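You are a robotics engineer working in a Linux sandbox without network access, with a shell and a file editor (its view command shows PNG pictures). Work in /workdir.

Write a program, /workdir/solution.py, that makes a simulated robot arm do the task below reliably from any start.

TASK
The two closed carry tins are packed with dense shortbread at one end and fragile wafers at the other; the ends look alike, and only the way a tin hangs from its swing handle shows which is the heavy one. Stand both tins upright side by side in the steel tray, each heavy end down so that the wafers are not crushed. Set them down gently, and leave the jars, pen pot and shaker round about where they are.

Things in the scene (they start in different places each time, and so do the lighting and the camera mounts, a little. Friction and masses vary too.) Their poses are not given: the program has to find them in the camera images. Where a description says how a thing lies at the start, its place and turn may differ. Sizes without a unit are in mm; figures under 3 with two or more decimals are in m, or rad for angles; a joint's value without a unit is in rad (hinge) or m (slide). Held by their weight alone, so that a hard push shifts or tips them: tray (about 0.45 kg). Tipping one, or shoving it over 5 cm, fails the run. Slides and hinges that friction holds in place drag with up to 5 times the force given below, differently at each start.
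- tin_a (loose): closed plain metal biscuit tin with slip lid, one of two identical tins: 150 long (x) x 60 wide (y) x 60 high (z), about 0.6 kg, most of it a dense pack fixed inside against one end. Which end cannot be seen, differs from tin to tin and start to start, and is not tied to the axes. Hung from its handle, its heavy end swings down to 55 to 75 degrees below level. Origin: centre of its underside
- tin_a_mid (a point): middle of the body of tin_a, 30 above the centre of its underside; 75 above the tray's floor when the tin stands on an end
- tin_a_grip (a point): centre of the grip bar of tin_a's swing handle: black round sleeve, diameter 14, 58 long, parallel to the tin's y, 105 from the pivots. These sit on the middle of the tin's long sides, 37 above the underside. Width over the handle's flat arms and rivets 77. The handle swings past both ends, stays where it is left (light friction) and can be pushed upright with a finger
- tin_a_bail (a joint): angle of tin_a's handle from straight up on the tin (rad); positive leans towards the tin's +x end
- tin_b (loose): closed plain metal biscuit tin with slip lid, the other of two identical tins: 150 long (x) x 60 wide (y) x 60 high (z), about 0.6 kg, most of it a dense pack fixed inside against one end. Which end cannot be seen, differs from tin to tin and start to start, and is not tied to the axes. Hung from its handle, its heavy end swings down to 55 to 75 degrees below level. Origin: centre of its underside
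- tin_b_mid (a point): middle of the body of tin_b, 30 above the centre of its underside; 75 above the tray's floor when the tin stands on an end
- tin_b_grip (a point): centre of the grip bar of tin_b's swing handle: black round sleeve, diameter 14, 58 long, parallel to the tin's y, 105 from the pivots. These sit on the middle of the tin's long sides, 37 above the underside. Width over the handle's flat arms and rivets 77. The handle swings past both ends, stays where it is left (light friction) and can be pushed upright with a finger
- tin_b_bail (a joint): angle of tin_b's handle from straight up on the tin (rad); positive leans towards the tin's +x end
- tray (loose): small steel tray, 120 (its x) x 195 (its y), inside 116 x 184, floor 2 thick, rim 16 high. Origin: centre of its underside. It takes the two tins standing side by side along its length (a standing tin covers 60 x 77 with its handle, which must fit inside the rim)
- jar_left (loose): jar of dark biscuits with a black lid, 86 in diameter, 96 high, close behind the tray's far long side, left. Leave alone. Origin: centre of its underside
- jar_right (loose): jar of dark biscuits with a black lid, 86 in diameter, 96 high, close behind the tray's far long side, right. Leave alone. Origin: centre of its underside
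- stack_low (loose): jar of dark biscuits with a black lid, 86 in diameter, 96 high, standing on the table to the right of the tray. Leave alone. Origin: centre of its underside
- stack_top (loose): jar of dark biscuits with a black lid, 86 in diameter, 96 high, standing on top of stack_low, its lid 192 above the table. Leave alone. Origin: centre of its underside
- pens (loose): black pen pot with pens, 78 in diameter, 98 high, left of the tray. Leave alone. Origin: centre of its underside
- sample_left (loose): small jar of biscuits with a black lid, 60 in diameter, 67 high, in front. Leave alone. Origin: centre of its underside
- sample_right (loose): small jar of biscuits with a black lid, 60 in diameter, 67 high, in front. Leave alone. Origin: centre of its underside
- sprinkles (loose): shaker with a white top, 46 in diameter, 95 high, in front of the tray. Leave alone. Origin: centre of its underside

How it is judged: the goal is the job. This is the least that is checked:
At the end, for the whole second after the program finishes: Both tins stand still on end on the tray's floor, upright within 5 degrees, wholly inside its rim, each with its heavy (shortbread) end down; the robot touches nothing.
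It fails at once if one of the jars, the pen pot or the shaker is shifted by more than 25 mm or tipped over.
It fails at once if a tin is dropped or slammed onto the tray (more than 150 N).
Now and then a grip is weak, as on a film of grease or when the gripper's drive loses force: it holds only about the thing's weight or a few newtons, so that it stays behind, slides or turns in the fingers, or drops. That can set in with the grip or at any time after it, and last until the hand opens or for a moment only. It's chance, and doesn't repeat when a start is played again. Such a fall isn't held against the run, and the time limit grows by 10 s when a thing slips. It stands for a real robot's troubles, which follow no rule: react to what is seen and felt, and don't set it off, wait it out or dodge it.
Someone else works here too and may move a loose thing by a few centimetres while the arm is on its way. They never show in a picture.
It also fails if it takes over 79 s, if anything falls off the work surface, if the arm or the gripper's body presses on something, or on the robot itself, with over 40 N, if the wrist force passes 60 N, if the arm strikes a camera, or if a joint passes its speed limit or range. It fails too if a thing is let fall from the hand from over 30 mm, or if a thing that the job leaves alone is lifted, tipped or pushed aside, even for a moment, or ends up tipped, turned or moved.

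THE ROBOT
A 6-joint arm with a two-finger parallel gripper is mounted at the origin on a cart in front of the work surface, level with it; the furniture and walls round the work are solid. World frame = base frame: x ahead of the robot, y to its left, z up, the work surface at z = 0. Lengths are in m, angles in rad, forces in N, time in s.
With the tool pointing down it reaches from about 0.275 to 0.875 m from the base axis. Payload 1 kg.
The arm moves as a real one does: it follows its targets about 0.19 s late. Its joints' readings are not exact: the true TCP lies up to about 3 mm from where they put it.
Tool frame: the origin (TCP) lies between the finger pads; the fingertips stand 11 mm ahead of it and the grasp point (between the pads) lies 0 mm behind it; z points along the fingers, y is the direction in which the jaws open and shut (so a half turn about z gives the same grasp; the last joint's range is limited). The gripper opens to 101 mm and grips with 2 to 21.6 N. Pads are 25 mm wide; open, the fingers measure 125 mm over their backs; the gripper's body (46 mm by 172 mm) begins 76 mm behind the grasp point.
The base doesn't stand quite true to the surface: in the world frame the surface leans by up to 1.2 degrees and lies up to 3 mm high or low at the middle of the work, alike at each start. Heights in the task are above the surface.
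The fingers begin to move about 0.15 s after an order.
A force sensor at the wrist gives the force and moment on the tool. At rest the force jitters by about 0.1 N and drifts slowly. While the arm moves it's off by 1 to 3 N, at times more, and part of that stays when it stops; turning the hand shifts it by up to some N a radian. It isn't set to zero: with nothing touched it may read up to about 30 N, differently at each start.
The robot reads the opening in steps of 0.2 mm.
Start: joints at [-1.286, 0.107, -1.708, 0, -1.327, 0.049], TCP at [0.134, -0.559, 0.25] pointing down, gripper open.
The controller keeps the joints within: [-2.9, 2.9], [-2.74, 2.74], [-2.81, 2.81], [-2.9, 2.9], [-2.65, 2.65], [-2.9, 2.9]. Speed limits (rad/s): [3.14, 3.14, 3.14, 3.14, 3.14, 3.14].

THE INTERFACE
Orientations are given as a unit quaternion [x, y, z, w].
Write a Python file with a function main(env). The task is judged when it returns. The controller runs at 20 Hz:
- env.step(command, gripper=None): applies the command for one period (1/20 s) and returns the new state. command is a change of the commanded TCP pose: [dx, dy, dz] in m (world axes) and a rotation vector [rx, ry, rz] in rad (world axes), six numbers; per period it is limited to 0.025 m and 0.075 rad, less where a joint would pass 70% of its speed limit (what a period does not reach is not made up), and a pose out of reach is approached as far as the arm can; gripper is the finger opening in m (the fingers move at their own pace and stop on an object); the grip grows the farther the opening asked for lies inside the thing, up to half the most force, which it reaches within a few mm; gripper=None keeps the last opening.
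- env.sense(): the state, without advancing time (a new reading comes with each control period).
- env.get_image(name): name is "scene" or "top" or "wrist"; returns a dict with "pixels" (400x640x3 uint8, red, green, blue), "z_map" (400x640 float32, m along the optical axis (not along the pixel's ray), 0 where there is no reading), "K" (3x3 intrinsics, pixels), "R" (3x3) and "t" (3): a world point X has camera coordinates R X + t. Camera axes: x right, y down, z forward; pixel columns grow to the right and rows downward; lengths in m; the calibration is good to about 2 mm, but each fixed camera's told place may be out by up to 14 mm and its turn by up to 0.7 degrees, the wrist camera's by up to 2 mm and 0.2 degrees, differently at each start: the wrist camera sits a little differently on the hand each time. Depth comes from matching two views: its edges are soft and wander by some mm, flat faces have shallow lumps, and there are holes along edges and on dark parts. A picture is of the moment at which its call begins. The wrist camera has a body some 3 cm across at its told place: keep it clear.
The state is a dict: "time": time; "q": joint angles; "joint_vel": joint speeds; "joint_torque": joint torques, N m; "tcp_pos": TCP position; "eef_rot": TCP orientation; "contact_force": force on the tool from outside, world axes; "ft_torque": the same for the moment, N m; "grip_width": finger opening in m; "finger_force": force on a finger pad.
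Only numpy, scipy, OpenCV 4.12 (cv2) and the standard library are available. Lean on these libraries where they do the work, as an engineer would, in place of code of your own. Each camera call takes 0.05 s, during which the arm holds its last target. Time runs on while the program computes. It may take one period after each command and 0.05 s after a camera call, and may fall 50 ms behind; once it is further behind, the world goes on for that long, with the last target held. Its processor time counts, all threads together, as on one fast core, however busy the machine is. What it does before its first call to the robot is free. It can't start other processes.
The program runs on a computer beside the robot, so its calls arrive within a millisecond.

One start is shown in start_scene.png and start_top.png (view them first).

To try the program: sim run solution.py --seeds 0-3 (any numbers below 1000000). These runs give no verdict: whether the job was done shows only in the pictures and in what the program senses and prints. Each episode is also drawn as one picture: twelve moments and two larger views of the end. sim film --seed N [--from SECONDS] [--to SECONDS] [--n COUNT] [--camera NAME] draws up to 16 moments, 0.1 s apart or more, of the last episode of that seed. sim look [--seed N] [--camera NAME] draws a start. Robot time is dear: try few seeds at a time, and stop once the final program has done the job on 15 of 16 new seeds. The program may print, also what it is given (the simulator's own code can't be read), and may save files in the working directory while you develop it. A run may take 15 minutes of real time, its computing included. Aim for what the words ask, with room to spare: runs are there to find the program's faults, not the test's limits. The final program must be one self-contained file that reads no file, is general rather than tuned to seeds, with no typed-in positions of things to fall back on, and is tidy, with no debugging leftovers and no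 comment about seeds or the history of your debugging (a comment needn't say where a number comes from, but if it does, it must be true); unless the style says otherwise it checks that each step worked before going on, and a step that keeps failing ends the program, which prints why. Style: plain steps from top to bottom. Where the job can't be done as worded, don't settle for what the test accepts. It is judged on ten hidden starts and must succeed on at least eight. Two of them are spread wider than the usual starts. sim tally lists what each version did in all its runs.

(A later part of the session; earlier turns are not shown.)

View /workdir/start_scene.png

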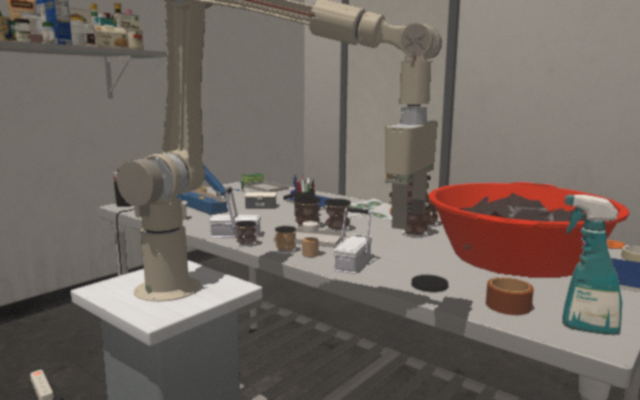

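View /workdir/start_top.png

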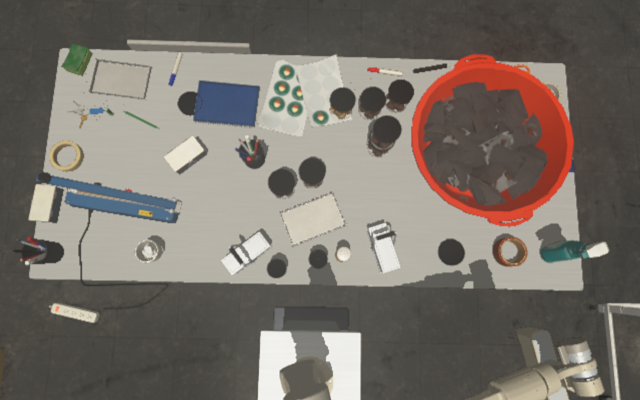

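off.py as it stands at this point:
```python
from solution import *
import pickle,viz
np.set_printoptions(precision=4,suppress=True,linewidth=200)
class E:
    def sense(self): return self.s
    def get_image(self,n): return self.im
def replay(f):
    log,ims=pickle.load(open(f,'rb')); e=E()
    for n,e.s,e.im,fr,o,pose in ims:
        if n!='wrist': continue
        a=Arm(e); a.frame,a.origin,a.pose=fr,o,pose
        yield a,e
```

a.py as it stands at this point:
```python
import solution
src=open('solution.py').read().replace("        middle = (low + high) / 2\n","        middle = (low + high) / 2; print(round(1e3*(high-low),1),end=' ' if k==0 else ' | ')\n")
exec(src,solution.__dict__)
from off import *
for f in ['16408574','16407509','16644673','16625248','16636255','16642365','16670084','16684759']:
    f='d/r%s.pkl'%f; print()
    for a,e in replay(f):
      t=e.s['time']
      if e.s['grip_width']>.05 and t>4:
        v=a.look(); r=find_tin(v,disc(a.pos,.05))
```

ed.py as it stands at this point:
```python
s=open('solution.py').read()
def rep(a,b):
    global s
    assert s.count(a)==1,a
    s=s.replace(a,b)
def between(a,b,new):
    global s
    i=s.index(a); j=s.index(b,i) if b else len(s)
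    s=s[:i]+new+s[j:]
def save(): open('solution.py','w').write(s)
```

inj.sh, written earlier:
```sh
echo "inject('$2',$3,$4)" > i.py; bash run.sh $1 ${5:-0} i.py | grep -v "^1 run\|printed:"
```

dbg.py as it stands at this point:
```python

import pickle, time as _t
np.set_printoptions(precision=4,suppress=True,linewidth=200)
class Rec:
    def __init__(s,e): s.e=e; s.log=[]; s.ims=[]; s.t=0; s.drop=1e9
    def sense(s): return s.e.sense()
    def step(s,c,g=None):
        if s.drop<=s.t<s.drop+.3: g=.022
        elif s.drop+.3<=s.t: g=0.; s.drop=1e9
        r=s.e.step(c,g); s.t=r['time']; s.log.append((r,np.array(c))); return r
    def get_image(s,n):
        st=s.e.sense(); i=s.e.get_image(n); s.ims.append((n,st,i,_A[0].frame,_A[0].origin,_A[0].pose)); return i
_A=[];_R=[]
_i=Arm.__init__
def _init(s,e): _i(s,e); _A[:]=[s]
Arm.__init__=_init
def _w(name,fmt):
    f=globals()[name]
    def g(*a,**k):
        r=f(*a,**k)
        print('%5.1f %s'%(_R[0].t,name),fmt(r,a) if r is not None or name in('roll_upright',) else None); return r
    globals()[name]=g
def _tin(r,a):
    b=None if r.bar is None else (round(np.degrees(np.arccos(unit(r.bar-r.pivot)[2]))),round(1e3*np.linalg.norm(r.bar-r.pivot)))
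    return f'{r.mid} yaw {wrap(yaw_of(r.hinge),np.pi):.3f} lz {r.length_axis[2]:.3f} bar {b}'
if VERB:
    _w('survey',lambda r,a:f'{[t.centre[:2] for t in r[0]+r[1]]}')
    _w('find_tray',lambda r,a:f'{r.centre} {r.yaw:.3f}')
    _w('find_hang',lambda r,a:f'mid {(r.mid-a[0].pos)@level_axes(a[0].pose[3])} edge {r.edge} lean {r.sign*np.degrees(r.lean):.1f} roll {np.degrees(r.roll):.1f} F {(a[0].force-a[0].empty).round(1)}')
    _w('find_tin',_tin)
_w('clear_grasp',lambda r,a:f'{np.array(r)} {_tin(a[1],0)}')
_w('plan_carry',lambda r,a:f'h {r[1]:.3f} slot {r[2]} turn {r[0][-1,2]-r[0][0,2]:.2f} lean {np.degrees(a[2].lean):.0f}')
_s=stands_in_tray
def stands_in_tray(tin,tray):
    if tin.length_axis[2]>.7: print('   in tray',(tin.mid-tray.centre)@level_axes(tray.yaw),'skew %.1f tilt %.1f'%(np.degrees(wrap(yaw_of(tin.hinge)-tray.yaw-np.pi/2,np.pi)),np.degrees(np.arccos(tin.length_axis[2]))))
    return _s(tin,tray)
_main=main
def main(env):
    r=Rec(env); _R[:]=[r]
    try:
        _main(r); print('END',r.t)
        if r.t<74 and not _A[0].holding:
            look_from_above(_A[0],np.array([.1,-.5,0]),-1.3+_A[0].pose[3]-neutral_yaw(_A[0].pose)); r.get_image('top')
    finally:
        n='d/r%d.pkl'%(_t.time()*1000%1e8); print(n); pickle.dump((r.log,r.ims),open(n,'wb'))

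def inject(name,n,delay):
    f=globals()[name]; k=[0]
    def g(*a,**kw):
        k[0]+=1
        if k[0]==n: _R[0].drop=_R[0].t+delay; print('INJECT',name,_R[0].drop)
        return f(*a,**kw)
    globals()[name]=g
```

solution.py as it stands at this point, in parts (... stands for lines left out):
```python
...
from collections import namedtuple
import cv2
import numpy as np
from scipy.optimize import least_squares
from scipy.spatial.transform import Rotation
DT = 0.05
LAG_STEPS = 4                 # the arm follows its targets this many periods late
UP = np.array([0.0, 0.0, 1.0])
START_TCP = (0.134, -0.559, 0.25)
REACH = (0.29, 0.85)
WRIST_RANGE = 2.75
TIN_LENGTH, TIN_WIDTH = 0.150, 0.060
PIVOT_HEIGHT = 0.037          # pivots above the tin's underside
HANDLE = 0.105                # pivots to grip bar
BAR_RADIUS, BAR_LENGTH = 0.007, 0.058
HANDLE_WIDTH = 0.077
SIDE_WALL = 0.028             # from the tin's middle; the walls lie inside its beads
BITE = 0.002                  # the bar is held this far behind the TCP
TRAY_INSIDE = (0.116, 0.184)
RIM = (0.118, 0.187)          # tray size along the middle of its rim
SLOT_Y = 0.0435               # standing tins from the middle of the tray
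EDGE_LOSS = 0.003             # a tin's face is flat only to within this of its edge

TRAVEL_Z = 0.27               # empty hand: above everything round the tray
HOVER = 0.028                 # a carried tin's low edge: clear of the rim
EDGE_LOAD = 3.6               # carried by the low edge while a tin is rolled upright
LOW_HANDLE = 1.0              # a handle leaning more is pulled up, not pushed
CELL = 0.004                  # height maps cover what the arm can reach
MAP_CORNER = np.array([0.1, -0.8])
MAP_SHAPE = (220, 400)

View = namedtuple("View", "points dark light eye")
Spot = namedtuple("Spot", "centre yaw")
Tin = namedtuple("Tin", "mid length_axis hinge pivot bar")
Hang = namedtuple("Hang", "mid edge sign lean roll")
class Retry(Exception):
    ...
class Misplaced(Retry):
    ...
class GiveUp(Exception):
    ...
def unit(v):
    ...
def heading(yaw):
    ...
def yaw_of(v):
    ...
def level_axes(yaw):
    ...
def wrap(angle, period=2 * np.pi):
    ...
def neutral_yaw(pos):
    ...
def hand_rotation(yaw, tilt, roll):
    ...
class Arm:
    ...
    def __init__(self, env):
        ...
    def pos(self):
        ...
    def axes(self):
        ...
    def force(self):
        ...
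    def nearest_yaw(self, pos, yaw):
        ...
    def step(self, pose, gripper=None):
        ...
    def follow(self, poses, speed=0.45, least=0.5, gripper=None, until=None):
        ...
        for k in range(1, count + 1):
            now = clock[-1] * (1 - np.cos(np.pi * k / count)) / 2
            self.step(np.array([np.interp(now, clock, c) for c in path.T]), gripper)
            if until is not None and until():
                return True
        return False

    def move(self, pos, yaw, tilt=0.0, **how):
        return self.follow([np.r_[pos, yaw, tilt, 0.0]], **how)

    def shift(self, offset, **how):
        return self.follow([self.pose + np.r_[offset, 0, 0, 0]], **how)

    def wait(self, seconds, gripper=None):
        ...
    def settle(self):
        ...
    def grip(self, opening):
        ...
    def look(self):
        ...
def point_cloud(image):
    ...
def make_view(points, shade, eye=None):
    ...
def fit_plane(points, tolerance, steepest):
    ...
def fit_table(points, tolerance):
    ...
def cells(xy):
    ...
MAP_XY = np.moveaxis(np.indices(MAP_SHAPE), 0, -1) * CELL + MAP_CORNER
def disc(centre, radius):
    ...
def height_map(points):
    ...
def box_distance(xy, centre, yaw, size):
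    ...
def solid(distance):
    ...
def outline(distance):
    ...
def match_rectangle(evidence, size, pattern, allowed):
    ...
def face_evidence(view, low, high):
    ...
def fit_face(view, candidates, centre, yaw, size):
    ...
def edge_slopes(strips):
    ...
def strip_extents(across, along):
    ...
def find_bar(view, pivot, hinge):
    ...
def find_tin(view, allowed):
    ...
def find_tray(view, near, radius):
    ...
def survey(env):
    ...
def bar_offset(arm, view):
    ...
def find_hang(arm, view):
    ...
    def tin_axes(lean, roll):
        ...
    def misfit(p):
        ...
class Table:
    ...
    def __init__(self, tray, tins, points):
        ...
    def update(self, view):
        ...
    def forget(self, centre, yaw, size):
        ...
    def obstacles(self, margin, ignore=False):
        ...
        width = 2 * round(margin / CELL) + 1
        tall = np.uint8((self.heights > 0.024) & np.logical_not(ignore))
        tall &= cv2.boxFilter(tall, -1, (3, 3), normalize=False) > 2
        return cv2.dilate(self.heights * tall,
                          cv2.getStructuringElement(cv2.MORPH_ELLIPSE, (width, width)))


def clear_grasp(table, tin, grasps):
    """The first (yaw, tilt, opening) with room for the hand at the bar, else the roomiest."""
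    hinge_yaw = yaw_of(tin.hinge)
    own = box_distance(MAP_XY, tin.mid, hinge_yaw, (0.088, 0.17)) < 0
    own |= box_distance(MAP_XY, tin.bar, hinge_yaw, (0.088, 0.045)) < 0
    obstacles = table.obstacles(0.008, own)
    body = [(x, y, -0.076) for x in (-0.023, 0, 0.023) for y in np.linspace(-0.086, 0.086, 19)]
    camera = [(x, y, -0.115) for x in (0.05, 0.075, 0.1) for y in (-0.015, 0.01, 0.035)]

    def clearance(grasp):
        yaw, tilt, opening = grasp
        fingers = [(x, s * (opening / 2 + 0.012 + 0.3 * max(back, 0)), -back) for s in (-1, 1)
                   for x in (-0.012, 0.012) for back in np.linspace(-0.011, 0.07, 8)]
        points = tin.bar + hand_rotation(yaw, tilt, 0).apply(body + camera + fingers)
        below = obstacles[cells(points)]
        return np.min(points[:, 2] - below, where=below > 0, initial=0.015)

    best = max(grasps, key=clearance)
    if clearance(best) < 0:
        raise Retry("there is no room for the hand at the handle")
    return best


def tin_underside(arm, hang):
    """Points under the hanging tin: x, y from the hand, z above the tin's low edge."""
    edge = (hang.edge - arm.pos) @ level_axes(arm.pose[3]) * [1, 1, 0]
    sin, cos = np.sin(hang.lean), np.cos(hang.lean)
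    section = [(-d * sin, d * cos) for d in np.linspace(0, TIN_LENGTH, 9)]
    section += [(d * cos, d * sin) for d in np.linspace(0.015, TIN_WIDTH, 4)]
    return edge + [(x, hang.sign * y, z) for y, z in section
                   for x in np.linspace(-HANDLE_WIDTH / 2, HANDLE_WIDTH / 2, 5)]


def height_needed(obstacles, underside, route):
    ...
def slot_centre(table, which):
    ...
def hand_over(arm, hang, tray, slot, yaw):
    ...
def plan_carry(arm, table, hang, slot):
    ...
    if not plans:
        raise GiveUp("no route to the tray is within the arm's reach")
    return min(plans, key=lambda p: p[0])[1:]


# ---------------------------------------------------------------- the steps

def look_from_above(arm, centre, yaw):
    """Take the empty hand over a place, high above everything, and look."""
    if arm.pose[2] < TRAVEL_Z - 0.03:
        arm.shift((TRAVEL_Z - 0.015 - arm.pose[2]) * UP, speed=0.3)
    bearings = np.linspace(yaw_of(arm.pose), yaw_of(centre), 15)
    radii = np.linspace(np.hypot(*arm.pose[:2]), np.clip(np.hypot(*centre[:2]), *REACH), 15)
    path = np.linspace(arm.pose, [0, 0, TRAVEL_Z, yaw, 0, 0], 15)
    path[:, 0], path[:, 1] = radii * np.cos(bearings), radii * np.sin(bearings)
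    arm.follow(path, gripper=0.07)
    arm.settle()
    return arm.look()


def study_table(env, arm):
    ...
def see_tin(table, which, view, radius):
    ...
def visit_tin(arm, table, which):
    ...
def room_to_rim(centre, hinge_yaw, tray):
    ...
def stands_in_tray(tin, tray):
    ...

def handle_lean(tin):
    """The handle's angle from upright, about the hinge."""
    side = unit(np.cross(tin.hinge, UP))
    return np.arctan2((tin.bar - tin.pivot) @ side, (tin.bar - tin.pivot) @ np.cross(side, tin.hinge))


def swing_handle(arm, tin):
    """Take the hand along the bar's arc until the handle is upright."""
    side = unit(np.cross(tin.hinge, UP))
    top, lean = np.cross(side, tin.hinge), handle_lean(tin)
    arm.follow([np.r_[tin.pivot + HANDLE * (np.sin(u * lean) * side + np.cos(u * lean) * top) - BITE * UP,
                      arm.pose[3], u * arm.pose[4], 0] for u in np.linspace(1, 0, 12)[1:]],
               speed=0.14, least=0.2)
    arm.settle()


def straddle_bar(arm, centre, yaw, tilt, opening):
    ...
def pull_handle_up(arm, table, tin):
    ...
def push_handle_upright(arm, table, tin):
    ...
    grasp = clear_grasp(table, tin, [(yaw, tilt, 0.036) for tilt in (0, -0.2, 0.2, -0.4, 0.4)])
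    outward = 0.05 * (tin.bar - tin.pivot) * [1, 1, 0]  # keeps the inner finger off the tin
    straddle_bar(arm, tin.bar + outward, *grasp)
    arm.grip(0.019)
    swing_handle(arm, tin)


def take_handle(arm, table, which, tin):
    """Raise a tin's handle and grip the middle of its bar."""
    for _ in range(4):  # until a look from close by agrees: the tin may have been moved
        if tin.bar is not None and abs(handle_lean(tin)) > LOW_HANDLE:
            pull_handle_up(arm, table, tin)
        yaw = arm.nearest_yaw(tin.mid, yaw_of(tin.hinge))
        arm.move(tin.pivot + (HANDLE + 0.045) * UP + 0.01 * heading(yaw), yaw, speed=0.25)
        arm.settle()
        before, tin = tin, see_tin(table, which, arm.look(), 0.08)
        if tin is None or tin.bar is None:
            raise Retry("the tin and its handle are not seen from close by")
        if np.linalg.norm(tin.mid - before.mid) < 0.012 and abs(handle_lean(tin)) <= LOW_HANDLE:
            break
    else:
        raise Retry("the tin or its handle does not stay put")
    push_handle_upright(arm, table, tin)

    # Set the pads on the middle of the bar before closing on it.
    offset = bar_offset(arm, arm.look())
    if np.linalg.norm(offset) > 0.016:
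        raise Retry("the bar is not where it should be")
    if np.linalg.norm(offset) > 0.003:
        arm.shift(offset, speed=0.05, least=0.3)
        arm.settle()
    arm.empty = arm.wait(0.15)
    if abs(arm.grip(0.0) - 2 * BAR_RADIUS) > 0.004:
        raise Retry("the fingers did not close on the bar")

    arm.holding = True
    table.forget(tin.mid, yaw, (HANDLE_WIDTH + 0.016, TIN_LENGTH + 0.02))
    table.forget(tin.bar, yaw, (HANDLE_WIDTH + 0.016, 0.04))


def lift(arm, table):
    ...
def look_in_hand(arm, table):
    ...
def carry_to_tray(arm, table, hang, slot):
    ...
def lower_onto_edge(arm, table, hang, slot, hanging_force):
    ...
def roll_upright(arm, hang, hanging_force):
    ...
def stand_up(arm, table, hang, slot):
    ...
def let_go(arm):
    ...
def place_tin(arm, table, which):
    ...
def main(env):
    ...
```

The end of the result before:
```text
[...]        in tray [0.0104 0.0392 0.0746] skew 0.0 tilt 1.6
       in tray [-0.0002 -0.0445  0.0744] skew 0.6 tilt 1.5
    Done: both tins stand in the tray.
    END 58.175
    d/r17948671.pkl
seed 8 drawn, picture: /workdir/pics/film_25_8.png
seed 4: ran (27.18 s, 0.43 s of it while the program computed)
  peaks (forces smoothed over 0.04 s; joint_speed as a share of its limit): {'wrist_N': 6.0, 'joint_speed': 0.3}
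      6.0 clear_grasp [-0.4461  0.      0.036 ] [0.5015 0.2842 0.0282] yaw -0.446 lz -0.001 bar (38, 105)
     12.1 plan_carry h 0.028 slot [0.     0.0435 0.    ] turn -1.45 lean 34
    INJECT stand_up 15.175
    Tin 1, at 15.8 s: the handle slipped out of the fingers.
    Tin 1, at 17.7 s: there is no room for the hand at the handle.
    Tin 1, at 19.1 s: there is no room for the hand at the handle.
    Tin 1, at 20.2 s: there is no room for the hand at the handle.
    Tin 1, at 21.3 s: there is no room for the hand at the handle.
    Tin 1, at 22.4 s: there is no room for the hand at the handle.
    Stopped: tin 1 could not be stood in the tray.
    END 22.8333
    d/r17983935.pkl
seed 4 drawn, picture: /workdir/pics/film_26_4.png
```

```bash
cd /workdir; cat > a.py <<'E'
from off import *
R=[]
for f,t in(('17813457',13.2),('17983935',19.1),('17948671',34.6),('17948671',40.8)):
  a,e=min(((a,(e.s,e.im)) for a,e in replay('d/r%s.pkl'%f)),key=lambda x:abs(x[1][0]['time']-t))
  a.env.s,a.env.im=e; v=a.look(); tin=find_tin(v,disc(a.pos,.1)); print(tin); H=height_map(v.points); print(H.max())
  R.append(viz.pair(e[1],lo=0,hi=.22))
cv2.imwrite('d/m.png',np.vstack(R))
E
python3 a.py
```

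View /workdir/d/m.png

```text
Tin(mid=array([ 0.4756, -0.267 ,  0.0295]), length_axis=array([-0.7108,  0.7034,  0.    ]), hinge=array([-0.7034, -0.7108,  0.0018]), pivot=array([ 0.4756, -0.267 ,  0.0365]), bar=array([ 0.5485, -0.3391,  0.0472]))
0.17085025
Tin(mid=array([0.5332, 0.0775, 0.0383]), length_axis=array([-0.9388,  0.322 , -0.1222]), hinge=array([-0.3224, -0.9465, -0.0168]), pivot=array([0.5323, 0.0777, 0.0452]), bar=array([0.4354, 0.1103, 0.064 ]))
0.106917225
Tin(mid=array([0.4165, 0.072 , 0.0404]), length_axis=array([0.985 , 0.1066, 0.1358]), hinge=array([-0.1122,  0.9931,  0.0341]), pivot=array([0.4156, 0.0717, 0.0473]), bar=array([0.3248, 0.0597, 0.0963]))
0.1899081
Tin(mid=array([0.4688, 0.0751, 0.0447]), length_axis=array([ 0.9766,  0.1156, -0.1816]), hinge=array([-0.1184,  0.9929, -0.0047]), pivot=array([0.4701, 0.0753, 0.0516]), bar=array([0.414 , 0.069 , 0.1404]))
0.19010058
```

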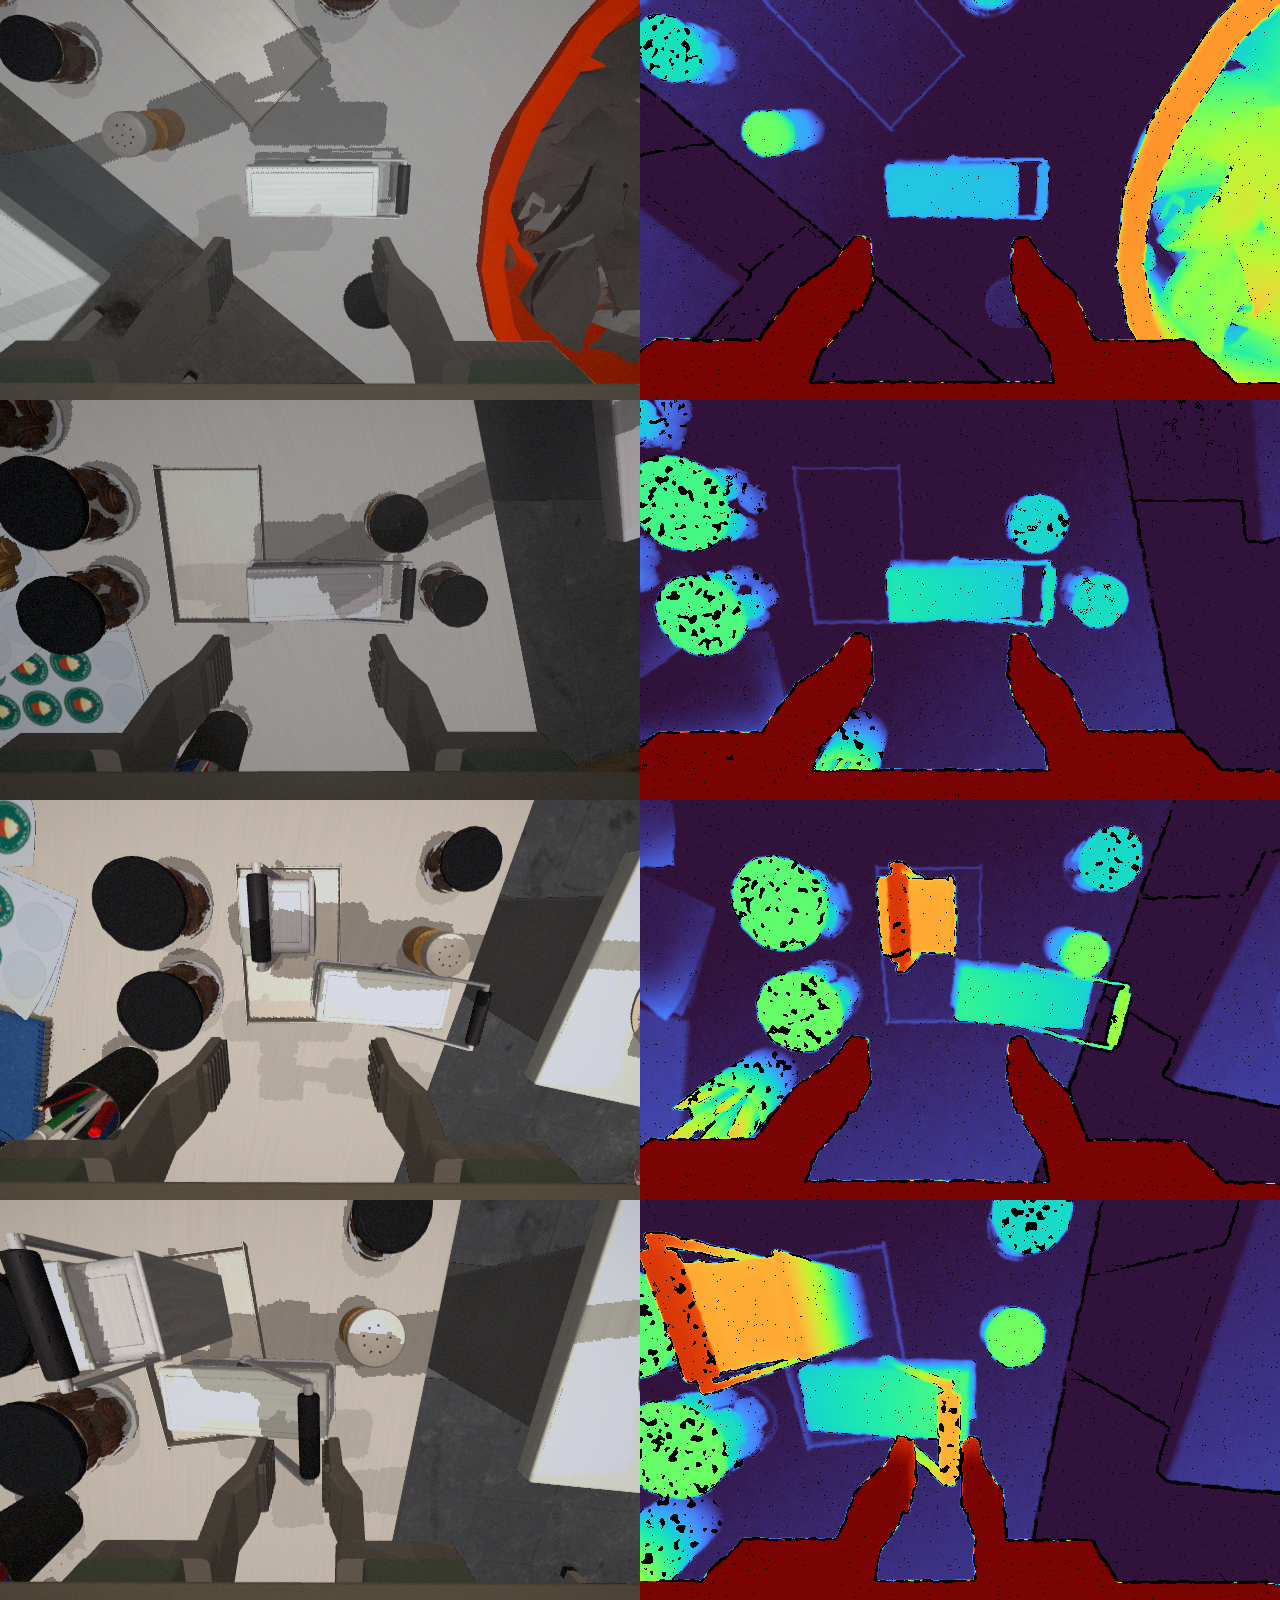

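```bash
cd /workdir; python3 - <<'E'
from ed import *
between("def clear_grasp","def tin_underside",'''def clear_grasp(table, tin, grasps):
    """The first (hand angles, opening) with ample room at the bar, else the roomiest."""
    hinge_yaw = yaw_of(tin.hinge)
    own = box_distance(MAP_XY, tin.mid, hinge_yaw, (0.088, 0.17)) < 0
    own |= box_distance(MAP_XY, (tin.mid + tin.bar) / 2, hinge_yaw,
                        (0.088, np.linalg.norm((tin.bar - tin.mid)[:2]) + 0.03)) < 0
    body = [(x, y, -0.076) for x in (-0.023, 0, 0.023) for y in np.linspace(-0.086, 0.086, 19)]
    camera = [(x, y, -0.115) for x in (0.05, 0.075, 0.1) for y in (-0.015, 0.01, 0.035)]

    def clearance(angles, opening, obstacles):
        fingers = [(x, s * (opening / 2 + 0.01 + 0.3 * max(back, 0)), -back) for s in (-1, 1)
                   for x in (-0.012, 0, 0.012) for back in np.linspace(-0.011, 0.07, 8)]
        points = tin.bar + hand_rotation(*angles).apply(body + camera + fingers)
        below = obstacles[cells(points)]
        return np.min(points[:, 2] - below, where=below > 0, initial=0.015)

    for margin in (0.008, 0.004, 0):
        obstacles = table.obstacles(margin, own)
        rooms = [clearance(*grasp, obstacles) for grasp in grasps]
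        if max(rooms) > 0.002:
            return grasps[np.argmax(rooms)]
    raise Retry("there is no room for the hand at the handle")


''')
rep('''    def move(self, pos, yaw, tilt=0.0, **how):
        return self.follow([np.r_[pos, yaw, tilt, 0.0]], **how)''','''    def move(self, pos, yaw, tilt=0.0, roll=0.0, **how):
        return self.follow([np.r_[pos, yaw, tilt, roll]], **how)''')
between("def swing_handle","def take_handle",'''def swing_handle(arm, tin, lean):
    """Take the hand along the bar's arc until the handle has the given lean."""
    side = unit(np.cross(tin.hinge, UP))
    angles = np.linspace(handle_lean(tin), lean, 12)[1:, None]
    arc = tin.pivot + HANDLE * (np.sin(angles) * side + np.cos(angles) * np.cross(side, tin.hinge))
    hand = np.linspace(arm.pose[3:], arm.pose[3:] if lean else [arm.pose[3], 0, 0], 12)[1:]
    arm.follow(np.c_[arc - BITE * UP, hand], speed=0.14, least=0.2)
    arm.settle()


def straddle_bar(arm, centre, angles, opening):
    """Lower the open fingers round the bar."""
    at_bar = np.r_[centre[:2], max(centre[2] - BITE, 0.015)]
    above = at_bar + 0.035 * UP
    arm.move(np.r_[above[:2], max(above[2], arm.pose[2] - 0.02)], *angles,
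             speed=0.25, least=0.3, gripper=opening)
    if arm.pose[2] - above[2] > 0.005:
        arm.move(above, *angles, speed=0.25, least=0.3)
    free = arm.force
    if arm.move(at_bar, *angles, speed=0.08, until=lambda: arm.force[2] - free[2] > 9):
        raise Retry("the fingers met something on the way to the handle")
    arm.settle()


def pull_handle_up(arm, table, tin):
    """Pinch a handle that lies low, by the ends of its bar if there is room, and half raise it."""
    along = arm.nearest_yaw(tin.bar, yaw_of(tin.hinge))
    across = arm.nearest_yaw(tin.bar, along + np.pi / 2)
    grasps = [((across, 0, roll), 0.1) for roll in (0, -0.25, 0.25, -0.45, 0.45)]
    grasps += [((along, tilt, 0), 0.022) for tilt in (0, -0.15, 0.15)]
    angles, opening = clear_grasp(table, tin, grasps)
    rise(arm)
    straddle_bar(arm, tin.bar, angles, opening)
    if arm.grip(0.0) < opening / 2.5:
        raise Retry("the fingers missed the handle")
    swing_handle(arm, tin, np.sign(handle_lean(tin)) * 0.6)
    arm.grip(opening)
    arm.shift(0.08 * UP)


def push_handle_upright(arm, table, tin):
    """Swing the handle upright between loose fingers; a firm grip would drag the tin."""
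    yaw = arm.pose[3] + wrap(yaw_of(tin.hinge) - arm.pose[3], np.pi)
    grasp = clear_grasp(table, tin, [((yaw, tilt, 0), 0.036) for tilt in (0, -0.2, 0.2, -0.4, 0.4)])
    outward = 0.06 * (tin.bar - tin.pivot) * [1, 1, 0]  # keeps the inner finger off the tin
    straddle_bar(arm, tin.bar + outward, *grasp)
    arm.grip(0.019)
    swing_handle(arm, tin, 0)


''')
rep('''def look_from_above(arm, centre, yaw):
    """Take the empty hand over a place, high above everything, and look."""
    if arm.pose[2] < TRAVEL_Z - 0.03:
        arm.shift((TRAVEL_Z - 0.015 - arm.pose[2]) * UP, speed=0.3)
''','''def rise(arm):
    """Take the empty hand straight up, clear of everything."""
    if arm.pose[2] < TRAVEL_Z - 0.03:
        arm.shift((TRAVEL_Z - 0.015 - arm.pose[2]) * UP, speed=0.3)


def look_from_above(arm, centre, yaw):
    """Take the empty hand over a place, high above everything, and look."""
    rise(arm)
''')
rep("LOW_HANDLE = 1.0 ","LOW_HANDLE = 1.1 ")
save()
d=open('dbg.py').read().replace("{np.array(r)} ","{np.r_[r]} ");open('dbg.py','w').write(d)
E
cat > a.py <<'E'
from off import *
for f,t in(('17813457',11),('17983935',17)):
  T=None
  for a,e in replay('d/r%s.pkl'%f):
    if e.s['time']<t: continue
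    v=a.look(); tin=find_tin(v,disc(a.pos,.14)); T=T or Table(None,None,v.points); T.update(v)
    along = a.nearest_yaw(tin.bar, yaw_of(tin.hinge)); across = a.nearest_yaw(tin.bar, along + np.pi / 2)
    try: print(clear_grasp(T,tin,[((across, 0, roll), 0.1) for roll in (0, -0.25, 0.25, -0.45, 0.45)]+[((along, tilt, 0), 0.022) for tilt in (0, -0.15, 0.15)]))
    except Retry as r: print(r)
E
python3 a.py; bash inj.sh 13 lift 1 0.9; bash inj.sh 4 stand_up 1 0.
```

```text
((np.float64(-0.7804971247695689), 0, -0.45), 0.1)
((np.float64(-0.7801106091851655), 0, -0.45), 0.1)
((np.float64(-0.7779721998301274), 0, -0.45), 0.1)
((np.float64(-0.7779152118029291), 0, -0.45), 0.1)
((np.float64(-0.7805315955028118), 0, -0.45), 0.1)
seed 13: ran (59.57 s, 0.82 s of it while the program computed)
  peaks (forces smoothed over 0.04 s; joint_speed as a share of its limit): {'wrist_N': 5.98, 'joint_speed': 0.53}
      5.6 clear_grasp [0.7988 0.     0.     0.036 ] [ 0.4372 -0.2296  0.0294] yaw 0.799 lz 0.001 bar (8, 106)
    INJECT lift 9.475
    Tin 1, at 10.1 s: the handle slipped out of the fingers.
     11.9 clear_grasp [-0.7687  0.      0.      0.1   ] [ 0.4665 -0.2578  0.0296] yaw 0.802 lz 0.001 bar (69, 104)
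     20.3 clear_grasp [0.81  0.    0.    0.036] [ 0.4677 -0.2564  0.0294] yaw 0.810 lz -0.003 bar (33, 105)
     26.2 plan_carry h 0.028 slot [ 0.     -0.0435  0.    ] turn 0.73 lean 22
       in tray [ 0.0007 -0.0415  0.0741] skew -0.3 tilt 1.2
     37.3 clear_grasp [1.3655 0.     0.     0.036 ] [0.5005 0.3671 0.0281] yaw 1.366 lz 0.003 bar (38, 105)
     43.5 plan_carry h 0.028 slot [0.     0.0445 0.    ] turn 0.18 lean 15
       in tray [0.0032 0.0459 0.0741] skew -1.5 tilt 1.2
       in tray [ 0.001  -0.0421  0.0741] skew 0.3 tilt 1.5
    Done: both tins stand in the tray.
    END 55.5167
    d/r18416877.pkl
seed 13 drawn, picture: /workdir/pics/film_27_13.png
seed 4: ran (61.73 s, 0.83 s of it while the program computed)
  peaks (forces smoothed over 0.04 s; joint_speed as a share of its limit): {'wrist_N': 6.52, 'joint_speed': 0.56}
      6.0 clear_grasp [-0.4427  0.      0.      0.036 ] [0.5015 0.2845 0.0282] yaw -0.443 lz -0.001 bar (38, 105)
     12.1 plan_carry h 0.028 slot [0.     0.0435 0.    ] turn -1.45 lean 34
    INJECT stand_up 15.1667
    Tin 1, at 15.8 s: the handle slipped out of the fingers.
     17.7 clear_grasp [-1.8998 -0.15    0.      0.022 ] [0.5349 0.0765 0.0386] yaw 1.242 lz -0.123 bar (79, 104)
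     24.4 clear_grasp [-1.8944  0.      0.      0.036 ] [0.5445 0.0732 0.0392] yaw 1.247 lz -0.132 bar (40, 105)
     30.2 plan_carry h 0.028 slot [0.     0.0435 0.    ] turn -0.00 lean 30
       in tray [0.0007 0.0406 0.0749] skew 1.4 tilt 1.4
     41.8 clear_grasp [-0.0633  0.      0.      0.036 ] [ 0.4266 -0.2935  0.0304] yaw -0.063 lz 0.004 bar (22, 106)
     47.1 plan_carry h 0.028 slot [ 0.     -0.0449  0.    ] turn -1.86 lean 28
       in tray [-0.0002 -0.0466  0.0747] skew 0.3 tilt 1.6
       in tray [0.0009 0.0417 0.0747] skew 1.1 tilt 1.3
    Done: both tins stand in the tray.
    END 56.9917
    d/r18479361.pkl
seed 4 drawn, picture: /workdir/pics/film_28_4.png
Traceback (most recent call last):
  File "/workdir/a.py", line 7, in <module>
    along = a.nearest_yaw(tin.bar, yaw_of(tin.hinge)); across = a.nearest_yaw(tin.bar, along + np.pi / 2)
                          ^^^^^^^
AttributeError: 'NoneType' object has no attribute 'bar'
```

```bash
cd /workdir; cat > a.py <<'E'
from off import *
for a,e in replay('d/r17983935.pkl'):
    if e.s['time']>17:
        v=a.look(); print(e.s['time'],a.pos,[None if r is None else r.mid for r in (find_tin(v,disc(a.pos,x)) for x in(.14,.18))])
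E
python3 a.py
cat > diff.py <<'E'
import sys,pickle,cv2,numpy as np
I=[]
for f in sys.argv[1:]:
    T=[i[2]['pixels'][90:310,190:450,::-1] for i in pickle.load(open(f,'rb'))[1] if i[0]=='top']
    a,b=(cv2.cvtColor(np.ascontiguousarray(x),cv2.COLOR_BGR2GRAY) for x in(T[0],T[-1]))
    I.append(cv2.putText(cv2.resize(np.dstack([a,a,b]),None,fx=1.85,fy=1.85,interpolation=cv2.INTER_CUBIC),f[3:-4],(5,20),0,.6,(0,255,255),2))
while len(I)%4: I.append(I[0]*0)
cv2.imwrite('d/m.png',np.vstack([np.hstack(I[i:i+4]) for i in range(0,len(I),4)]))
E
python3 diff.py d/r{17387863,17440290,17503112,17874793,17948671,18416877,18479361}.pkl
```

View /workdir/d/m.png

```bash
cd /workdir; sed -n '/^def look_from_above/,$p' solution.py; wc -l solution.py
```

```text
17.675 [0.6101 0.0297 0.2691] [array([0.5342, 0.0761, 0.0385]), array([0.5342, 0.0761, 0.0385])]
19.0833 [0.5286 0.0565 0.2696] [array([0.5332, 0.0775, 0.0383]), array([0.5332, 0.0775, 0.0383])]
20.1833 [0.5271 0.0584 0.2695] [array([0.5336, 0.0776, 0.0383]), array([0.5336, 0.0776, 0.0383])]
21.2833 [0.5271 0.0585 0.2695] [array([0.5337, 0.0775, 0.0384]), array([0.5337, 0.0775, 0.0384])]
22.3833 [0.5276 0.0586 0.2695] [array([0.5338, 0.0779, 0.0384]), array([0.5338, 0.0779, 0.0384])]
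25.7833 [ 0.1014 -0.5     0.2696] [None, None]
```

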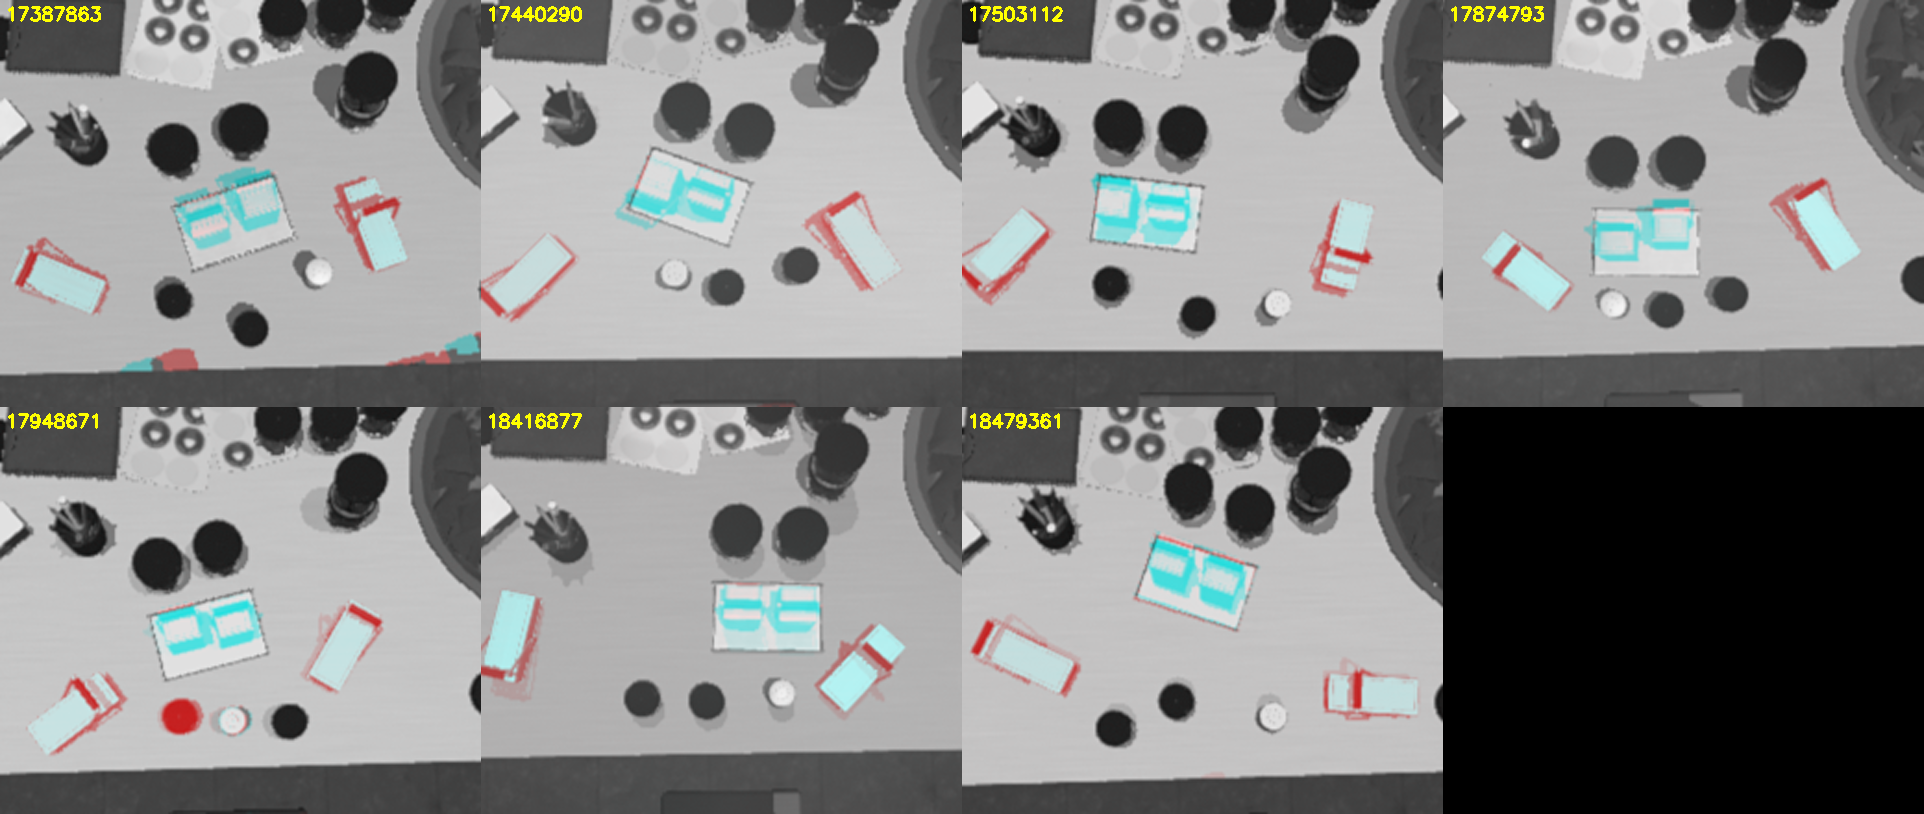

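```text
def look_from_above(arm, centre, yaw):
    """Take the empty hand over a place, high above everything, and look."""
    rise(arm)
    bearings = np.linspace(yaw_of(arm.pose), yaw_of(centre), 15)
    radii = np.linspace(np.hypot(*arm.pose[:2]), np.clip(np.hypot(*centre[:2]), *REACH), 15)
    path = np.linspace(arm.pose, [0, 0, TRAVEL_Z, yaw, 0, 0], 15)
    path[:, 0], path[:, 1] = radii * np.cos(bearings), radii * np.sin(bearings)
    arm.follow(path, gripper=0.07)
    arm.settle()
    return arm.look()


def study_table(env, arm):
    """Find everything roughly from the top camera, then the tray and the surface closely."""
    tins, candidates, points = survey(env)
    for rough in candidates:
        view = look_from_above(arm, rough.centre, wrap(rough.yaw, np.pi))
        arm.frame, arm.origin = fit_table(view.points @ arm.frame.T + arm.origin, 0.002)
        view = arm.look()
        tray = find_tray(view, rough.centre, 0.09)
        if tray is not None:
            break
    else:
        raise GiveUp("the tray was not found")

    # Line the top camera's map up with what the wrist camera sees.
    seen, far = height_map(view.points), height_map(points)
    rows, cols = np.nonzero((seen > -1)[9:-9, 9:-9])
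    raised, far_raised = seen[rows + 9, cols + 9] > 0.04, cv2.medianBlur(far, 3) > 0.04
    steps = min(np.ndindex(19, 19), key=lambda s: np.sum(far_raised[rows + s[0], cols + s[1]] ^ raised))
    offset = np.r_[(9 - np.array(steps)) * CELL, 0]
    table = Table(tray, [Spot(t.centre + offset, t.yaw + np.pi / 2) for t in tins], points + offset)
    table.update(view)
    return table


def see_tin(table, which, view, radius):
    """Find a tin near where it was last known to be, and note its place."""
    table.update(view)
    allowed = disc(table.tins[which].centre, radius) & ~disc(table.tins[1 - which].centre, 0.045)
    tin = find_tin(view, allowed) if allowed.any() else None
    if tin is not None:
        table.tins[which] = Spot(tin.mid, yaw_of(tin.hinge))
    return tin


def visit_tin(arm, table, which):
    """Go over a tin and find it, from a second side if need be."""
    centre, yaw = table.tins[which]
    for turn in (0, np.pi / 2):
        yaw = arm.nearest_yaw(centre, yaw + turn)
        view = look_from_above(arm, centre + 0.02 * heading(yaw), yaw)
        tin = see_tin(table, which, view, 0.14)
        if tin is not None:
            if np.linalg.norm((centre - table.tray.centre)[:2]) < 0.12:
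                table.tray = find_tray(view, table.tray.centre, 0.07) or table.tray
            return tin
    raise Retry("the tin is not seen")


def room_to_rim(centre, hinge_yaw, tray):
    """Least gap between a standing tin with its handle and the inside of the rim."""
    corners = [(a * HANDLE_WIDTH / 2, b * TIN_WIDTH / 2, 0) for a in (-1, 1) for b in (-1, 1)]
    return -box_distance(centre + corners @ level_axes(hinge_yaw).T, *tray, TRAY_INSIDE).max()


def stands_in_tray(tin, tray):
    """Upright on the floor, inside the rim, and leaving room for the other tin."""
    _, y, z = (tin.mid - tray.centre) @ level_axes(tray.yaw)
    return (tin.length_axis[2] > np.cos(0.07) and abs(z - TIN_LENGTH / 2) < 0.005
            and room_to_rim(tin.mid, yaw_of(tin.hinge), tray) > 0.001 and abs(y) > 0.033)


def handle_lean(tin):
    """The handle's angle from upright, about the hinge."""
    side = unit(np.cross(tin.hinge, UP))
    return np.arctan2((tin.bar - tin.pivot) @ side, (tin.bar - tin.pivot) @ np.cross(side, tin.hinge))


def swing_handle(arm, tin, lean):
    """Take the hand along the bar's arc until the handle has the given lean."""
    side = unit(np.cross(tin.hinge, UP))
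    angles = np.linspace(handle_lean(tin), lean, 12)[1:, None]
    arc = tin.pivot + HANDLE * (np.sin(angles) * side + np.cos(angles) * np.cross(side, tin.hinge))
    hand = np.linspace(arm.pose[3:], arm.pose[3:] if lean else [arm.pose[3], 0, 0], 12)[1:]
    arm.follow(np.c_[arc - BITE * UP, hand], speed=0.14, least=0.2)
    arm.settle()


def straddle_bar(arm, centre, angles, opening):
    """Lower the open fingers round the bar."""
    at_bar = np.r_[centre[:2], max(centre[2] - BITE, 0.015)]
    above = at_bar + 0.035 * UP
    arm.move(np.r_[above[:2], max(above[2], arm.pose[2] - 0.02)], *angles,
             speed=0.25, least=0.3, gripper=opening)
    if arm.pose[2] - above[2] > 0.005:
        arm.move(above, *angles, speed=0.25, least=0.3)
    free = arm.force
    if arm.move(at_bar, *angles, speed=0.08, until=lambda: arm.force[2] - free[2] > 9):
        raise Retry("the fingers met something on the way to the handle")
    arm.settle()


def pull_handle_up(arm, table, tin):
    """Pinch a handle that lies low, by the ends of its bar if there is room, and half raise it."""
    along = arm.nearest_yaw(tin.bar, yaw_of(tin.hinge))
    across = arm.nearest_yaw(tin.bar, along + np.pi / 2)
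    grasps = [((across, 0, roll), 0.1) for roll in (0, -0.25, 0.25, -0.45, 0.45)]
    grasps += [((along, tilt, 0), 0.022) for tilt in (0, -0.15, 0.15)]
    angles, opening = clear_grasp(table, tin, grasps)
    rise(arm)
    straddle_bar(arm, tin.bar, angles, opening)
    if arm.grip(0.0) < opening / 2.5:
        raise Retry("the fingers missed the handle")
    swing_handle(arm, tin, np.sign(handle_lean(tin)) * 0.6)
    arm.grip(opening)
    arm.shift(0.08 * UP)


def push_handle_upright(arm, table, tin):
    """Swing the handle upright between loose fingers; a firm grip would drag the tin."""
    yaw = arm.pose[3] + wrap(yaw_of(tin.hinge) - arm.pose[3], np.pi)
    grasp = clear_grasp(table, tin, [((yaw, tilt, 0), 0.036) for tilt in (0, -0.2, 0.2, -0.4, 0.4)])
    outward = 0.06 * (tin.bar - tin.pivot) * [1, 1, 0]  # keeps the inner finger off the tin
    straddle_bar(arm, tin.bar + outward, *grasp)
    arm.grip(0.019)
    swing_handle(arm, tin, 0)


def take_handle(arm, table, which, tin):
    """Raise a tin's handle and grip the middle of its bar."""
    for _ in range(4):  # until a look from close by agrees: the tin may have been moved
        if tin.bar is not None and abs(handle_lean(tin)) > LOW_HANDLE:
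            pull_handle_up(arm, table, tin)
        yaw = arm.nearest_yaw(tin.mid, yaw_of(tin.hinge))
        arm.move(tin.pivot + (HANDLE + 0.045) * UP + 0.01 * heading(yaw), yaw, speed=0.25)
        arm.settle()
        before, tin = tin, see_tin(table, which, arm.look(), 0.08)
        if tin is None or tin.bar is None:
            raise Retry("the tin and its handle are not seen from close by")
        if np.linalg.norm(tin.mid - before.mid) < 0.012 and abs(handle_lean(tin)) <= LOW_HANDLE:
            break
    else:
        raise Retry("the tin or its handle does not stay put")
    push_handle_upright(arm, table, tin)

    # Set the pads on the middle of the bar before closing on it.
    offset = bar_offset(arm, arm.look())
    if np.linalg.norm(offset) > 0.016:
        raise Retry("the bar is not where it should be")
    if np.linalg.norm(offset) > 0.003:
        arm.shift(offset, speed=0.05, least=0.3)
        arm.settle()
    arm.empty = arm.wait(0.15)
    if abs(arm.grip(0.0) - 2 * BAR_RADIUS) > 0.004:
        raise Retry("the fingers did not close on the bar")

    arm.holding = True
    table.forget(tin.mid, yaw, (HANDLE_WIDTH + 0.016, TIN_LENGTH + 0.02))
    table.forget(tin.bar, yaw, (HANDLE_WIDTH + 0.016, 0.04))


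def lift(arm, table):
    """Lift the tin until it hangs free. Returns how it hangs."""
    height = HANDLE + np.hypot(TIN_LENGTH / 2, PIVOT_HEIGHT) + HOVER - BITE
    arm.move(np.r_[arm.pose[:2], height], arm.pose[3], speed=0.07)
    arm.settle()
    if (arm.empty - arm.wait(0.15))[2] < 2.5:
        raise Retry("the tin's weight is not felt")
    return look_in_hand(arm, table)[0]


def look_in_hand(arm, table):
    """See how the tin hangs, and map what is round it."""
    view = arm.look()
    hang = find_hang(arm, view)
    held = box_distance(view.points, hang.mid, arm.pose[3],
                        (HANDLE_WIDTH + 0.016, TIN_WIDTH + TIN_LENGTH * np.sin(hang.lean) + 0.01)) < 0
    held &= view.points[:, 2] > 0.02
    view = View(view.points[~held], view.dark[~held], view.light[~held], view.eye)
    table.update(view)
    return hang, view


def carry_to_tray(arm, table, hang, slot):
    """Bring the hanging tin to just above its slot. Returns how it hangs, and the slot."""
    if abs(hang.roll) > 0.05:
        arm.follow([arm.pose - [0, 0, 0, 0, 0, hang.roll]], least=0.8)
        arm.settle()
        hang, _ = look_in_hand(arm, table)

    for _ in range(3):  # again if the tray has been moved meanwhile
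        route, height, slot = plan_carry(arm, table, hang, slot)
        if height - hang.edge[2] > 0.006:
            arm.shift((height - hang.edge[2]) * UP, speed=0.15)
        arm.follow([np.r_[x, y, arm.pose[2], yaw, arm.pose[4:]] for x, y, yaw in route],
                   speed=0.22, least=1.0)
        arm.settle()
        hang, view = look_in_hand(arm, table)
        expected = table.tray
        table.tray = find_tray(view, expected.centre, 0.08) or expected
        if np.linalg.norm(table.tray.centre - expected.centre) < 0.012:
            break

    # Tin and tray are seen in one picture, so the arm's own error drops out.
    for _ in range(4):
        x, y, yaw = hand_over(arm, hang, table.tray, slot, arm.pose[3])
        arm.follow([arm.pose + np.r_[[x, y] - arm.pos[:2], 0, yaw - arm.pose[3], 0, 0]],
                   speed=0.06, least=0.7)
        if hang.edge[2] > HOVER + 0.006:
            arm.wait(0.15)
            arm.shift((HOVER - hang.edge[2]) * UP, speed=0.12)
        arm.settle()
        hang, view = look_in_hand(arm, table)
        tray = find_tray(view, table.tray.centre, 0.06)
        if tray is not None:
            table.tray = tray
            if np.linalg.norm(hand_over(arm, hang, tray, slot, yaw)[:2] - arm.pos[:2]) < 0.003:
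                return hang, slot
    raise GiveUp("the tin could not be lined up with its place in the tray")


def lower_onto_edge(arm, table, hang, slot, hanging_force):
    """Lower the tin until its low edge is felt on the tray's floor."""
    # The edge of a tin that hangs flat would skid. Tilting the handle steepens
    # the tin, because the friction in the pivots takes it along.
    tilt = hang.sign * np.clip(hang.lean - 0.52, 0, 0.17)
    x, y, yaw = hand_over(arm, hang, table.tray, slot, arm.pose[3])
    over_edge = arm.pos - hang.edge
    change = np.r_[[x, y] - arm.pos[:2], table.tray.centre[2] + 0.005 - hang.edge[2]]
    change += Rotation.from_rotvec(-tilt * heading(yaw)).apply(over_edge) - over_edge
    arm.follow([arm.pose + np.r_[change, yaw - arm.pose[3], -tilt, 0]], speed=0.045)
    for _ in range(40):
        arm.step(arm.pose - [0, 0, 0.0005, 0, 0, 0])
        if arm.force[2] - hanging_force[2] > 1.8:
            return
    raise Misplaced("the tray's floor was not felt")


def roll_upright(arm, hang, hanging_force):
    """Swing the pivots over the tin's low edge, leaving part of its weight on that edge."""
    radius = np.hypot(TIN_LENGTH / 2, PIVOT_HEIGHT)
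    upright = np.arctan2(PIVOT_HEIGHT, TIN_LENGTH / 2)
    forward = hang.sign * heading(arm.pose[3] + np.pi / 2)
    ease = (1 + np.cos(np.linspace(0, np.pi, 10 + int(50 * hang.lean)))) / 2
    angles = upright - hang.lean * np.r_[ease, np.zeros(LAG_STEPS + 1)]
    path = radius * (np.outer(np.sin(angles), forward) + np.outer(np.cos(angles), UP))
    for k in range(1, len(path)):
        pose = arm.pose + np.r_[path[k] - path[k - 1], 0, 0, 0]
        lead = path[k, 2] - path[max(k - LAG_STEPS, 0), 2]
        excess = arm.force[2] - hanging_force[2] - EDGE_LOAD
        pose[2] = arm.pos[2] + lead + np.clip(0.0004 * excess, -0.002, 0.003)
        arm.step(pose)


def stand_up(arm, table, hang, slot):
    """Set the tin on its low edge, roll it upright and let go."""
    hanging_force = arm.wait(0.15)
    lower_onto_edge(arm, table, hang, slot, hanging_force)
    for _ in range(5):
        hang = find_hang(arm, arm.look())
        standing = hang.edge + hang.sign * TIN_WIDTH / 2 * heading(arm.pose[3] + np.pi / 2)
        if (room_to_rim(standing, arm.pose[3], table.tray) < 0.001
                or hang.edge[2] > table.tray.centre[2] + 0.006):
            raise Misplaced("the tin's low edge is not in its place")
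        if hang.lean < 0.06:
            arm.holding = False
            arm.grip(0.04)
            return
        roll_upright(arm, hang, hanging_force)
    raise Misplaced("the tin would not come upright")


def let_go(arm):
    """Lower whatever still hangs from the hand until it rests, and open the fingers."""
    was_holding, arm.holding = arm.holding, False
    if was_holding and arm.wait(0.3)[2] < arm.empty[2] - 3:
        arm.shift((PIVOT_HEIGHT + HANDLE - arm.pose[2]) * UP, speed=0.04,
                  until=lambda: arm.force[2] > arm.empty[2] + 5)
    arm.grip(min(max(arm.state["grip_width"] + 0.012, 0.03), 0.1))


def place_tin(arm, table, which):
    """Work on one tin until it is seen standing in the tray. True if it stood there already."""
    for attempt in range(6):
        try:
            if not arm.holding:
                tin = visit_tin(arm, table, which)
                if stands_in_tray(tin, table.tray):
                    return attempt == 0
                slot = slot_centre(table, which)
                take_handle(arm, table, which, tin)
            try:
                hang = lift(arm, table)
                hang, slot = carry_to_tray(arm, table, hang, slot)
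                stand_up(arm, table, hang, slot)
            finally:
                table.tins[which] = Spot(arm.pos, arm.pose[3])
        except Retry as trouble:
            print(f"Tin {which + 1}, at {arm.state['time']:.1f} s: {trouble}.")
            if not (arm.holding and isinstance(trouble, Misplaced)):
                let_go(arm)
    raise GiveUp(f"tin {which + 1} could not be stood in the tray")


def main(env):
    cv2.setNumThreads(1)
    arm = Arm(env)
    try:
        table = study_table(env, arm)
        place_tin(arm, table, 0)
        place_tin(arm, table, 1)
        # Handling one tin can disturb the other, so end on a look that finds nothing to do.
        if not any(place_tin(arm, table, which) for which in (0, 1, 0)):
            raise GiveUp("each tin keeps disturbing the other")
        print("Done: both tins stand in the tray.")
    except GiveUp as reason:
        print(f"Stopped: {reason}.")
947 solution.py
```

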